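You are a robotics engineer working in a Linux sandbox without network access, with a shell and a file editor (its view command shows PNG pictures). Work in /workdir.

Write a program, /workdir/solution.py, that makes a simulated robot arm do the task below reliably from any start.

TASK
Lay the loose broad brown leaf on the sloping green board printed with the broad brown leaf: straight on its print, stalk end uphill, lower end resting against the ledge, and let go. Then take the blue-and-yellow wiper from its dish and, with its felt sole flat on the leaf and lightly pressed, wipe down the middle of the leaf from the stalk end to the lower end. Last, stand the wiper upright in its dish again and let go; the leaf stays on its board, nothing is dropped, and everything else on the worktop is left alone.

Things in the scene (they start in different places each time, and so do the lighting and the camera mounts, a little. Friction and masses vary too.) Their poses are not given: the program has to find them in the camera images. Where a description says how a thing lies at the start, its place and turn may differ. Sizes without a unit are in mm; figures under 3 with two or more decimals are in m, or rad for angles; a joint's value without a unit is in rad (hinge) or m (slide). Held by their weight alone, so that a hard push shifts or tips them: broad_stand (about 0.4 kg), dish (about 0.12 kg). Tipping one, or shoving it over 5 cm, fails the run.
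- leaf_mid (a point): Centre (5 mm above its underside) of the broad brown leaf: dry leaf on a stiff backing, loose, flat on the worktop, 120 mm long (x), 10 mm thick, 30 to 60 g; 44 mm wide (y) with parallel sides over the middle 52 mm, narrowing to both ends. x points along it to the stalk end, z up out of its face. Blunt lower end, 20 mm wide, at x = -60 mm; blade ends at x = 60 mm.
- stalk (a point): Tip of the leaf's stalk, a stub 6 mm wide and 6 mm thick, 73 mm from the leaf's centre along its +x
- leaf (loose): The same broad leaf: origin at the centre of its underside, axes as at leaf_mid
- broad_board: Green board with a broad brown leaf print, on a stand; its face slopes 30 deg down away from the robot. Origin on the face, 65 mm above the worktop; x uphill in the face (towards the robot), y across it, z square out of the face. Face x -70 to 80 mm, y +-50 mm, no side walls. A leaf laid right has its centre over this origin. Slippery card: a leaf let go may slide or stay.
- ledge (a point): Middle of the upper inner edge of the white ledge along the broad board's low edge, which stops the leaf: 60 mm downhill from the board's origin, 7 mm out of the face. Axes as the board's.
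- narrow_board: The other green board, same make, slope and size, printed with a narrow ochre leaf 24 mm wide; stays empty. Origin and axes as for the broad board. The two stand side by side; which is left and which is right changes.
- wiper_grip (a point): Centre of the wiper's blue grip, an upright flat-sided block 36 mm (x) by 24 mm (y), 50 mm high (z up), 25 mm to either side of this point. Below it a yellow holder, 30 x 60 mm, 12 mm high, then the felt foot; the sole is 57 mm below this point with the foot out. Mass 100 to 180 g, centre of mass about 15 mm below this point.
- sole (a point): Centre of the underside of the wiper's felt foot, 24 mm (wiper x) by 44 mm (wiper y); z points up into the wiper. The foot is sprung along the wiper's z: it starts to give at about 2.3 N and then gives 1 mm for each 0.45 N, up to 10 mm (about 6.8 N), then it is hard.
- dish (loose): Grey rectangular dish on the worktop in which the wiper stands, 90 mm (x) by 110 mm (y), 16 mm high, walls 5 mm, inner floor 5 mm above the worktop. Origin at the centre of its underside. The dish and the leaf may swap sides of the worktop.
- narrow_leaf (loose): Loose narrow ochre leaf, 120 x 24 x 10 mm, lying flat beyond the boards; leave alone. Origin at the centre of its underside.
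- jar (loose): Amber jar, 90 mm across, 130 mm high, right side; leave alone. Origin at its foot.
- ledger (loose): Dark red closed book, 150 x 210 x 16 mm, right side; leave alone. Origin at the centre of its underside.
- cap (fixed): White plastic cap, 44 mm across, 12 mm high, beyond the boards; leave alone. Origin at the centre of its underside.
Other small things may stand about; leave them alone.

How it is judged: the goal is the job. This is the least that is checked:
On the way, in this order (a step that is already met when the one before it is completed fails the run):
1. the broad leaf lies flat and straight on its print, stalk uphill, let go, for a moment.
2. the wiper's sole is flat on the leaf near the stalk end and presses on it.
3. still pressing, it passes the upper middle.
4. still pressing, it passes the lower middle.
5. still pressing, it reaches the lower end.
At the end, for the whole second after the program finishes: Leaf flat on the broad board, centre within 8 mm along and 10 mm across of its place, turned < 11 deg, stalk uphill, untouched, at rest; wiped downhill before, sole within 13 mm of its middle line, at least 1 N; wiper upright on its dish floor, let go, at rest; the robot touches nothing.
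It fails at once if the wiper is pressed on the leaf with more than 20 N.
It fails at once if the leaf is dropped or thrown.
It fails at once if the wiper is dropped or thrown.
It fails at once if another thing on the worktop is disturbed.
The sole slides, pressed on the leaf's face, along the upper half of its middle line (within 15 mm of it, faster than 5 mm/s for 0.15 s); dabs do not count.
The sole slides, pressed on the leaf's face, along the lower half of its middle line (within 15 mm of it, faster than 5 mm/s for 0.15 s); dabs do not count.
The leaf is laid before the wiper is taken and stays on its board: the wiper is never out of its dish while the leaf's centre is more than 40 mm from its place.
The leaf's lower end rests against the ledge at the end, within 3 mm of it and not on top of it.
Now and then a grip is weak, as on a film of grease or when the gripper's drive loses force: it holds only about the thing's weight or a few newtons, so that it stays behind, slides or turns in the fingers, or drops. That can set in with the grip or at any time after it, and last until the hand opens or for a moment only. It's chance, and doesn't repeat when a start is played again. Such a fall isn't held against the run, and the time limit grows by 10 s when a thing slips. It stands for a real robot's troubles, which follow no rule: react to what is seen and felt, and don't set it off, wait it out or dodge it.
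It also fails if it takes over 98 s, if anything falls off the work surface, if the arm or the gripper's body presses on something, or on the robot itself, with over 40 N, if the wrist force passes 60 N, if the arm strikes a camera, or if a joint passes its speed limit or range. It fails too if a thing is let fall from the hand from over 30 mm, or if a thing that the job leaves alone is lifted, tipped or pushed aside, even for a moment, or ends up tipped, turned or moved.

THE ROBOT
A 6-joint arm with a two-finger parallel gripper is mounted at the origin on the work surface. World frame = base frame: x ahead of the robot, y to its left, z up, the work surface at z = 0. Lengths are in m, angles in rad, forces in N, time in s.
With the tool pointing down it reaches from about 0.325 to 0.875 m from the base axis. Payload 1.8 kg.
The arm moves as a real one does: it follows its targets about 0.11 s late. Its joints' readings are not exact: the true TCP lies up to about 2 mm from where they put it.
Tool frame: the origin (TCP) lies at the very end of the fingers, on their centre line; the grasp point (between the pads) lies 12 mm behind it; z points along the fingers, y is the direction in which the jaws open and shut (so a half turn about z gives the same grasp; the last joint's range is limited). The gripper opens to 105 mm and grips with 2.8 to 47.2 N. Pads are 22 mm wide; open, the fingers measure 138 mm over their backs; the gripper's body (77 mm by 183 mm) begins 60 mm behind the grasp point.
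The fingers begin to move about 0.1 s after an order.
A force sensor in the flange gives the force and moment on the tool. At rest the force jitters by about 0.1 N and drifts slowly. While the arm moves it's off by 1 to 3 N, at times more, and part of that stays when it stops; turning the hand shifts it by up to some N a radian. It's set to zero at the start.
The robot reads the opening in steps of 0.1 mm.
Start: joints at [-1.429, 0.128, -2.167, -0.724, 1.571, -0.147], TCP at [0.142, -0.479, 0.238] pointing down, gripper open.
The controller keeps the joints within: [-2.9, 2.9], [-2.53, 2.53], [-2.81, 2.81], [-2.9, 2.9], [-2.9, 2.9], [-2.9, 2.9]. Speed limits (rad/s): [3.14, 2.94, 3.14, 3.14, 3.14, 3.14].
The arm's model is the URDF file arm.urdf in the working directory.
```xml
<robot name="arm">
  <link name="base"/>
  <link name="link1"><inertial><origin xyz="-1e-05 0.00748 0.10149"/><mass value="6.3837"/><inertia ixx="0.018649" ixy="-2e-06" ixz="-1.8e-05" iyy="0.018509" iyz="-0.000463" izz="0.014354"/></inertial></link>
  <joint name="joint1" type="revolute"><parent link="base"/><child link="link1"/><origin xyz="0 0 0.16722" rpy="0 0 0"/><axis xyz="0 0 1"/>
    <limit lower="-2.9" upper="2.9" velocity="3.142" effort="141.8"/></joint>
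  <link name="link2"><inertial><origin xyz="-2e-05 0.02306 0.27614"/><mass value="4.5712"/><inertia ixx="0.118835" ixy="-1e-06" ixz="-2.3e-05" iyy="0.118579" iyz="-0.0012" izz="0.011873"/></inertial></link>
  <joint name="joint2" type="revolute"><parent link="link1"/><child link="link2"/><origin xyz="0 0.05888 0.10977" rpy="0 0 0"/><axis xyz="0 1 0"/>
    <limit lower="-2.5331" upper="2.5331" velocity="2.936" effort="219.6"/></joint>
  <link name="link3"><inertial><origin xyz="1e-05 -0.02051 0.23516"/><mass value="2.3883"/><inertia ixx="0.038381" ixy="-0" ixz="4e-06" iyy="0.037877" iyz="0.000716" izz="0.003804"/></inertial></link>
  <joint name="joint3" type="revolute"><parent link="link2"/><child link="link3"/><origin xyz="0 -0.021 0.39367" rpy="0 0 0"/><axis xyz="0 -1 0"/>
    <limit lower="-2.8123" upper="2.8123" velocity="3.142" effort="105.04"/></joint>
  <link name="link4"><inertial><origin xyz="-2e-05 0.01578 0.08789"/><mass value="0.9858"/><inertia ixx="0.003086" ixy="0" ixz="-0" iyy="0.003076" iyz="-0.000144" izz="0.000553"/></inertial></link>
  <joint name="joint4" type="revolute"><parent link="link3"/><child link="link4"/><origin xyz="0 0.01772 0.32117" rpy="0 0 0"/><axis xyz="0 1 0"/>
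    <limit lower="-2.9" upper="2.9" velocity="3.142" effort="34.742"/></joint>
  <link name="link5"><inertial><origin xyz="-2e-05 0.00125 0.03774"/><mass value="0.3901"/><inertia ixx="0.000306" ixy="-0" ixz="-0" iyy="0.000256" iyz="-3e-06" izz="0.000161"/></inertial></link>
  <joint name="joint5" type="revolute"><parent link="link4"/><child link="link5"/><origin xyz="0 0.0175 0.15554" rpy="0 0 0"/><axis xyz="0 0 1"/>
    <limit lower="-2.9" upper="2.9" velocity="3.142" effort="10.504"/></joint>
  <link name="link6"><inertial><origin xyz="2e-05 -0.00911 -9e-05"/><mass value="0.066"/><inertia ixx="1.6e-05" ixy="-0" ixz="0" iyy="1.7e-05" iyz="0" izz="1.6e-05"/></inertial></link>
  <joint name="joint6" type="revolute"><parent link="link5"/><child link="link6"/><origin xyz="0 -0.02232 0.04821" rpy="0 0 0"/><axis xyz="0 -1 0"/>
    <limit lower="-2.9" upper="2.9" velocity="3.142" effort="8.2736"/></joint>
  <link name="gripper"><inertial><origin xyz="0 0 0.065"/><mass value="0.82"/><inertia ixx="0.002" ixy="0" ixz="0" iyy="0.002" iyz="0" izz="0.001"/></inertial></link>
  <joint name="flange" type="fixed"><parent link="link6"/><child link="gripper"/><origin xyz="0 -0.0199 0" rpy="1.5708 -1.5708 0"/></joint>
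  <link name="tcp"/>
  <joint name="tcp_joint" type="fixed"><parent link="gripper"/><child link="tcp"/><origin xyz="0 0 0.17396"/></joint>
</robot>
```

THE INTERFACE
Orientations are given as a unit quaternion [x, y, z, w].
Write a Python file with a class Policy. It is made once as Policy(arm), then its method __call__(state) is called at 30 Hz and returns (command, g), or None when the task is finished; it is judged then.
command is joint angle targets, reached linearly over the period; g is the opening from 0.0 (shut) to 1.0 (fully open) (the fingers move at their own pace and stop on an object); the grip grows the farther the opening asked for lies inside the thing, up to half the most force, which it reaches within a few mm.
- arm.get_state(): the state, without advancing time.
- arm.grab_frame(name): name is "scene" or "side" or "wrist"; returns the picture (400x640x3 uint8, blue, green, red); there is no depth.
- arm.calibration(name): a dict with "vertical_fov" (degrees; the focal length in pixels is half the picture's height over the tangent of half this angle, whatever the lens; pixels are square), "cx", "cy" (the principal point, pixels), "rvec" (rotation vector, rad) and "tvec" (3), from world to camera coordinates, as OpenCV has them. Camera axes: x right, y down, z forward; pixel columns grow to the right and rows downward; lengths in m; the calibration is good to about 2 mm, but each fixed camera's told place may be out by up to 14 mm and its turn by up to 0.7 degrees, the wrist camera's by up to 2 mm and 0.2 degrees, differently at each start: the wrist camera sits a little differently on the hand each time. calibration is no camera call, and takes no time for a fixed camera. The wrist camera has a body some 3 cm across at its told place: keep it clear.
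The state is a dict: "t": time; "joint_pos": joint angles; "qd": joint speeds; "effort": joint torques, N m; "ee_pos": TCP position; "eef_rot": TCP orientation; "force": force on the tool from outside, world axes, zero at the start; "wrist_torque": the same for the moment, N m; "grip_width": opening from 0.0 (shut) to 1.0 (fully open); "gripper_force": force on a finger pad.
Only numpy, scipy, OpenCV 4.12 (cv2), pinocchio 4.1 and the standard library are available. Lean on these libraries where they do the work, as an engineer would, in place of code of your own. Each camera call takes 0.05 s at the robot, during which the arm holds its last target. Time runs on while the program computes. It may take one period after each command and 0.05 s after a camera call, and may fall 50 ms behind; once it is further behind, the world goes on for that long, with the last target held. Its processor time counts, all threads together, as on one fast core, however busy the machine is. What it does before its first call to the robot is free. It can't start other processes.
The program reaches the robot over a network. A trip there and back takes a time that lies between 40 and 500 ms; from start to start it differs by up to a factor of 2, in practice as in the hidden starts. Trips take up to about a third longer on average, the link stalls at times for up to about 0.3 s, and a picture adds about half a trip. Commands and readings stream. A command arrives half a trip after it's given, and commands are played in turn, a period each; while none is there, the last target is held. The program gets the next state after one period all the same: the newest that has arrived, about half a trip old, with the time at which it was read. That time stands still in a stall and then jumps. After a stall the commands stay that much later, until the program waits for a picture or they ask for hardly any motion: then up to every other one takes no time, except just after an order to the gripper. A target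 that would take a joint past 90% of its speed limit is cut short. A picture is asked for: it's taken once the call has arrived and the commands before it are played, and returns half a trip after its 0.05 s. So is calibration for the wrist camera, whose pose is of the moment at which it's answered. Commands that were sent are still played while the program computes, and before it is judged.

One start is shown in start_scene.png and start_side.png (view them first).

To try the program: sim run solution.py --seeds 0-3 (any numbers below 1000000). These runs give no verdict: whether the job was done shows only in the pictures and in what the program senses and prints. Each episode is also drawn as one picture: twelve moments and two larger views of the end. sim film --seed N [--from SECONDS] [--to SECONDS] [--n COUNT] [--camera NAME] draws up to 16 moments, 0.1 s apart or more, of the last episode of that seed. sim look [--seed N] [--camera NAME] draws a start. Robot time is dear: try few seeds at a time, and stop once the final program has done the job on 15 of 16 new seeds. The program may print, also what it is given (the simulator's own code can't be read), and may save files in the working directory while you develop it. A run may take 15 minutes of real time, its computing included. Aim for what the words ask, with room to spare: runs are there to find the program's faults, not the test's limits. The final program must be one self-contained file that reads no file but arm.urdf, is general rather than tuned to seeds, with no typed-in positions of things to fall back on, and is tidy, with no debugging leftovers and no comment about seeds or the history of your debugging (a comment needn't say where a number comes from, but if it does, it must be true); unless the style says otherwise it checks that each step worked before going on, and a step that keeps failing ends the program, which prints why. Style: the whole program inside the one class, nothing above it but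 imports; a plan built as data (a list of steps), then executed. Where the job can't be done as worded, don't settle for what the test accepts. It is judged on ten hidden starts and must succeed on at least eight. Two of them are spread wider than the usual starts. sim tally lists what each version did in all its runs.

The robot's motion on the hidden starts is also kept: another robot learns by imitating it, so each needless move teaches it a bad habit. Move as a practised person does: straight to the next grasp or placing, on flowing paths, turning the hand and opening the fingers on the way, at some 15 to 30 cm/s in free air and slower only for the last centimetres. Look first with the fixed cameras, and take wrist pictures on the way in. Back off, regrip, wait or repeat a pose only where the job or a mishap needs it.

View /workdir/start_scene.png

View /workdir/start_side.png

```bash
cd /workdir; ls -la; cat arm.urdf | head -50; sim --help; sim run --help; sim look --help; sim film --help; nproc; python3 -V
```

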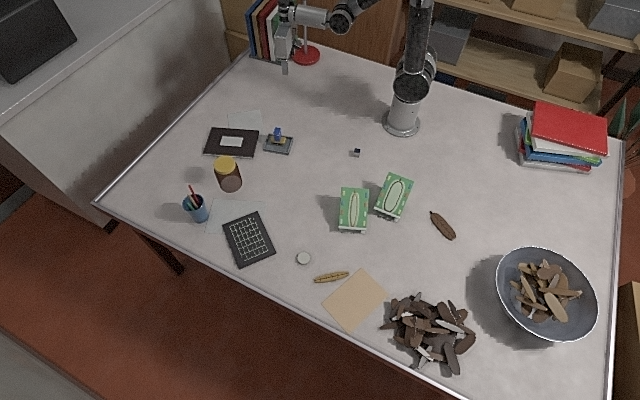

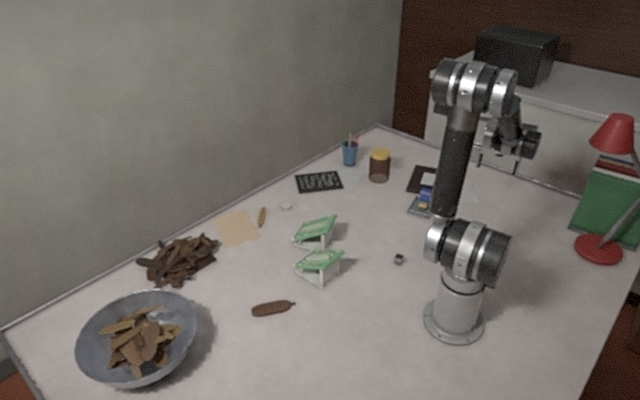

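```text
total 772
drwxr-xr-x  3 agent agent   4096 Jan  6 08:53 .
drwxr-xr-x 23 root  root    4096 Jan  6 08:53 ..
-rw-r--r--  1 agent agent   3051 Jan  1  1970 arm.urdf
drwxr-xr-x  2 agent agent   4096 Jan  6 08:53 pics
-rw-r--r--  1 agent agent 413760 Jan  1  1970 start_scene.png
-rw-r--r--  1 agent agent 352409 Jan  1  1970 start_side.png
<robot name="arm">
  <link name="base"/>
  <link name="link1"><inertial><origin xyz="-1e-05 0.00748 0.10149"/><mass value="6.3837"/><inertia ixx="0.018649" ixy="-2e-06" ixz="-1.8e-05" iyy="0.018509" iyz="-0.000463" izz="0.014354"/></inertial></link>
  <joint name="joint1" type="revolute"><parent link="base"/><child link="link1"/><origin xyz="0 0 0.16722" rpy="0 0 0"/><axis xyz="0 0 1"/>
    <limit lower="-2.9" upper="2.9" velocity="3.142" effort="141.8"/></joint>
  <link name="link2"><inertial><origin xyz="-2e-05 0.02306 0.27614"/><mass value="4.5712"/><inertia ixx="0.118835" ixy="-1e-06" ixz="-2.3e-05" iyy="0.118579" iyz="-0.0012" izz="0.011873"/></inertial></link>
  <joint name="joint2" type="revolute"><parent link="link1"/><child link="link2"/><origin xyz="0 0.05888 0.10977" rpy="0 0 0"/><axis xyz="0 1 0"/>
    <limit lower="-2.5331" upper="2.5331" velocity="2.936" effort="219.6"/></joint>
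  <link name="link3"><inertial><origin xyz="1e-05 -0.02051 0.23516"/><mass value="2.3883"/><inertia ixx="0.038381" ixy="-0" ixz="4e-06" iyy="0.037877" iyz="0.000716" izz="0.003804"/></inertial></link>
  <joint name="joint3" type="revolute"><parent link="link2"/><child link="link3"/><origin xyz="0 -0.021 0.39367" rpy="0 0 0"/><axis xyz="0 -1 0"/>
    <limit lower="-2.8123" upper="2.8123" velocity="3.142" effort="105.04"/></joint>
  <link name="link4"><inertial><origin xyz="-2e-05 0.01578 0.08789"/><mass value="0.9858"/><inertia ixx="0.003086" ixy="0" ixz="-0" iyy="0.003076" iyz="-0.000144" izz="0.000553"/></inertial></link>
  <joint name="joint4" type="revolute"><parent link="link3"/><child link="link4"/><origin xyz="0 0.01772 0.32117" rpy="0 0 0"/><axis xyz="0 1 0"/>
    <limit lower="-2.9" upper="2.9" velocity="3.142" effort="34.742"/></joint>
  <link name="link5"><inertial><origin xyz="-2e-05 0.00125 0.03774"/><mass value="0.3901"/><inertia ixx="0.000306" ixy="-0" ixz="-0" iyy="0.000256" iyz="-3e-06" izz="0.000161"/></inertial></link>
  <joint name="joint5" type="revolute"><parent link="link4"/><child link="link5"/><origin xyz="0 0.0175 0.15554" rpy="0 0 0"/><axis xyz="0 0 1"/>
    <limit lower="-2.9" upper="2.9" velocity="3.142" effort="10.504"/></joint>
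  <link name="link6"><inertial><origin xyz="2e-05 -0.00911 -9e-05"/><mass value="0.066"/><inertia ixx="1.6e-05" ixy="-0" ixz="0" iyy="1.7e-05" iyz="0" izz="1.6e-05"/></inertial></link>
  <joint name="joint6" type="revolute"><parent link="link5"/><child link="link6"/><origin xyz="0 -0.02232 0.04821" rpy="0 0 0"/><axis xyz="0 -1 0"/>
    <limit lower="-2.9" upper="2.9" velocity="3.142" effort="8.2736"/></joint>
  <link name="gripper"><inertial><origin xyz="0 0 0.065"/><mass value="0.82"/><inertia ixx="0.002" ixy="0" ixz="0" iyy="0.002" iyz="0" izz="0.001"/></inertial></link>
  <joint name="flange" type="fixed"><parent link="link6"/><child link="gripper"/><origin xyz="0 -0.0199 0" rpy="1.5708 -1.5708 0"/></joint>
  <link name="tcp"/>
  <joint name="tcp_joint" type="fixed"><parent link="gripper"/><child link="tcp"/><origin xyz="0 0 0.17396"/></joint>
</robot>usage: sim [-h] {run,look,film,tally} ...

positional arguments:
  {run,look,film,tally}

options:
  -h, --help            show this help message and exit
usage: sim run [-h] [--seeds SEEDS] [--film] program

positional arguments:
  program

options:
  -h, --help     show this help message and exit
  --seeds SEEDS
  --film
usage: sim look [-h] [--seed SEED] [--camera CAMERA]

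options:
  -h, --help       show this help message and exit
  --seed SEED
  --camera CAMERA
usage: sim film [-h] [--seed SEED] [--from START] [--to STOP] [--n N]
                [--camera CAMERA]

options:
  -h, --help       show this help message and exit
  --seed SEED
  --from START
  --to STOP
  --n N
  --camera CAMERA
4
Python 3.13.15
```

```bash
cd /workdir; for s in 0 1 2; do sim look --seed $s; done; sim look --seed 0 --camera wrist; ls pics; sim tally
```

```text
picture: /workdir/pics/look_1.png
picture: /workdir/pics/look_2.png
picture: /workdir/pics/look_3.png
picture: /workdir/pics/look_4.png
look_1.png
look_2.png
look_3.png
look_4.png
no runs yet
```

View /workdir/pics/look_1.png

View /workdir/pics/look_2.png

View /workdir/pics/look_4.png

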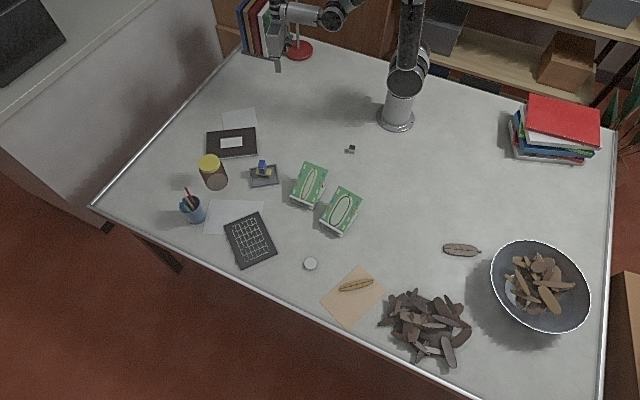

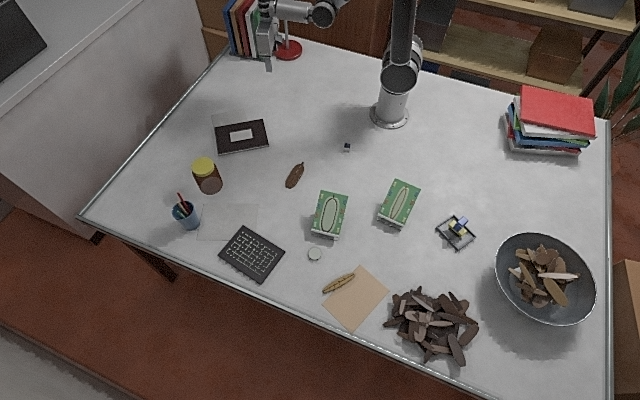

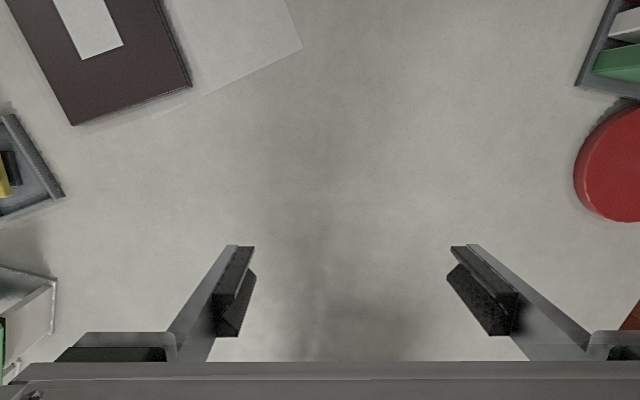

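```bash
cd /workdir; mkdir -p dev data; cat > dev/probe0.py <<'E'
import numpy as np, cv2, pickle, time, os
class Policy:
    def __init__(s, arm):
        s.arm=arm
    def __call__(s, st):
        a=s.arm; d={'st':st}
        for n in ('scene','side','wrist'):
            d[n]=(a.grab_frame(n),a.calibration(n)); print(n,d[n][1],a.get_state()['t'])
        print(st)
        k=len(os.listdir('/workdir/data'))
        pickle.dump(d,open('/workdir/data/p0_%d_%d.pkl'%(k,int(d['scene'][0].sum())%100000),'wb'))
        return None
E
time sim run dev/probe0.py --seeds 0-1; ls data pics; for s in 3 4 5 6 7 8 9 10 11; do sim look --seed $s; done
```

```text
seed 0: ran (2.0 s)
  peaks (forces smoothed over 0.04 s; joint_speed as a share of its limit): {'wrist_N': 0.01, 'joint_speed': 0.0}
  printed:
    scene {'vertical_fov': 59.24634258735608, 'cx': 316.676786951489, 'cy': 199.3238067857389, 'rvec': array([ 1.47838763,  2.34688732, -0.63693179]), 'tvec': array([ 0.33779458, -0.35274026,  1.58845678])} 0.1417
    side {'vertical_fov': 48.56671057690631, 'cx': 326.66083179721727, 'cy': 205.39801580333818, 'rvec': array([ 0.92705494, -2.38213991,  1.21409835]), 'tvec': array([0.33962693, 0.32720124, 1.27186097])} 0.3667
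    wrist {'vertical_fov': 65.54090526604598, 'cx': 315.2073269498496, 'cy': 201.44027603380644, 'rvec': array([-0.44062831,  3.03163162,  0.4575965 ]), 'tvec': array([0.01880247, 0.43860919, 0.54570121])} 0.6417
    {'t': 0.0, 'joint_pos': array([-1.42870142,  0.12880515, -2.16788951, -0.72374099,  1.57080177,
           -0.14670265]), 'qd': array([ 0.00083634, -0.00071654, -0.00181547, -0.00015067, -0.00183157,
           -0.00031124]), 'effort': array([ 4.08467394e-03, -2.55076099e+01,  1.26665276e+01, -3.29030274e+00,
           -4.55309257e-03,  2.67932666e-03]), 'ee_pos': array([ 0.14233097, -0.47872221,  0.23758474]), 'eef_rot': array([ 8.01498062e-01, -5.97996399e-01, -7.59047021e-04, -7.66407803e-04]), 'force': array([0., 0., 0.]), 'wrist_torque': array([-6.18046953e-05, -8.69611808e-04,  5.26037226e-04]), 'gripper_force': 0.0, 'grip_width': 1.0000000000000002}
seed 1: ran (1.86 s)
  peaks (forces smoothed over 0.04 s; joint_speed as a share of its limit): {'wrist_N': 0.01, 'joint_speed': 0.0}
  printed:
    scene {'vertical_fov': 59.24634258735608, 'cx': 316.676786951489, 'cy': 199.3238067857389, 'rvec': array([ 1.52382042,  2.31271925, -0.63145228]), 'tvec': array([ 0.3191161 , -0.38646629,  1.55336467])} 0.1167
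    side {'vertical_fov': 48.56671057690631, 'cx': 326.66083179721727, 'cy': 205.39801580333818, 'rvec': array([ 0.86912432, -2.3937263 ,  1.20256108]), 'tvec': array([0.35491868, 0.31874639, 1.29120661])} 0.275
    wrist {'vertical_fov': 65.54090526604598, 'cx': 315.2073269498496, 'cy': 201.44027603380644, 'rvec': array([-0.4406282 ,  3.03163162,  0.4575964 ]), 'tvec': array([0.01880164, 0.43860911, 0.5457013 ])} 0.525
    {'t': 0.0, 'joint_pos': array([-1.42869998,  0.12880646, -2.16789151, -0.72374242,  1.57080217,
           -0.14669886]), 'qd': array([-0.00063603,  0.00032138, -0.00150144,  0.00064686,  0.00226558,
            0.00154656]), 'effort': array([ 5.57347180e-03, -2.55166126e+01,  1.26699256e+01, -3.28928317e+00,
            3.03348998e-03,  6.32647423e-03]), 'ee_pos': array([ 0.14233166, -0.47872139,  0.23758349]), 'eef_rot': array([ 8.01497356e-01, -5.97997344e-01, -7.59570790e-04, -7.67216998e-04]), 'force': array([0., 0., 0.]), 'wrist_torque': array([0.0100793 , 0.00671914, 0.00379799]), 'gripper_force': 0.0, 'grip_width': 1.0000000000000002}
2 run
data:
p0_0_71526.pkl
p0_1_89850.pkl

pics:
look_1.png
look_2.png
look_3.png
look_4.png
picture: /workdir/pics/look_5.png
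picture: /workdir/pics/look_6.png
picture: /workdir/pics/look_7.png
picture: /workdir/pics/look_8.png
picture: /workdir/pics/look_9.png
picture: /workdir/pics/look_10.png
picture: /workdir/pics/look_11.png
picture: /workdir/pics/look_12.png
picture: /workdir/pics/look_13.png

real	0m2.496s
user	0m0.027s
sys	0m0.005s
```

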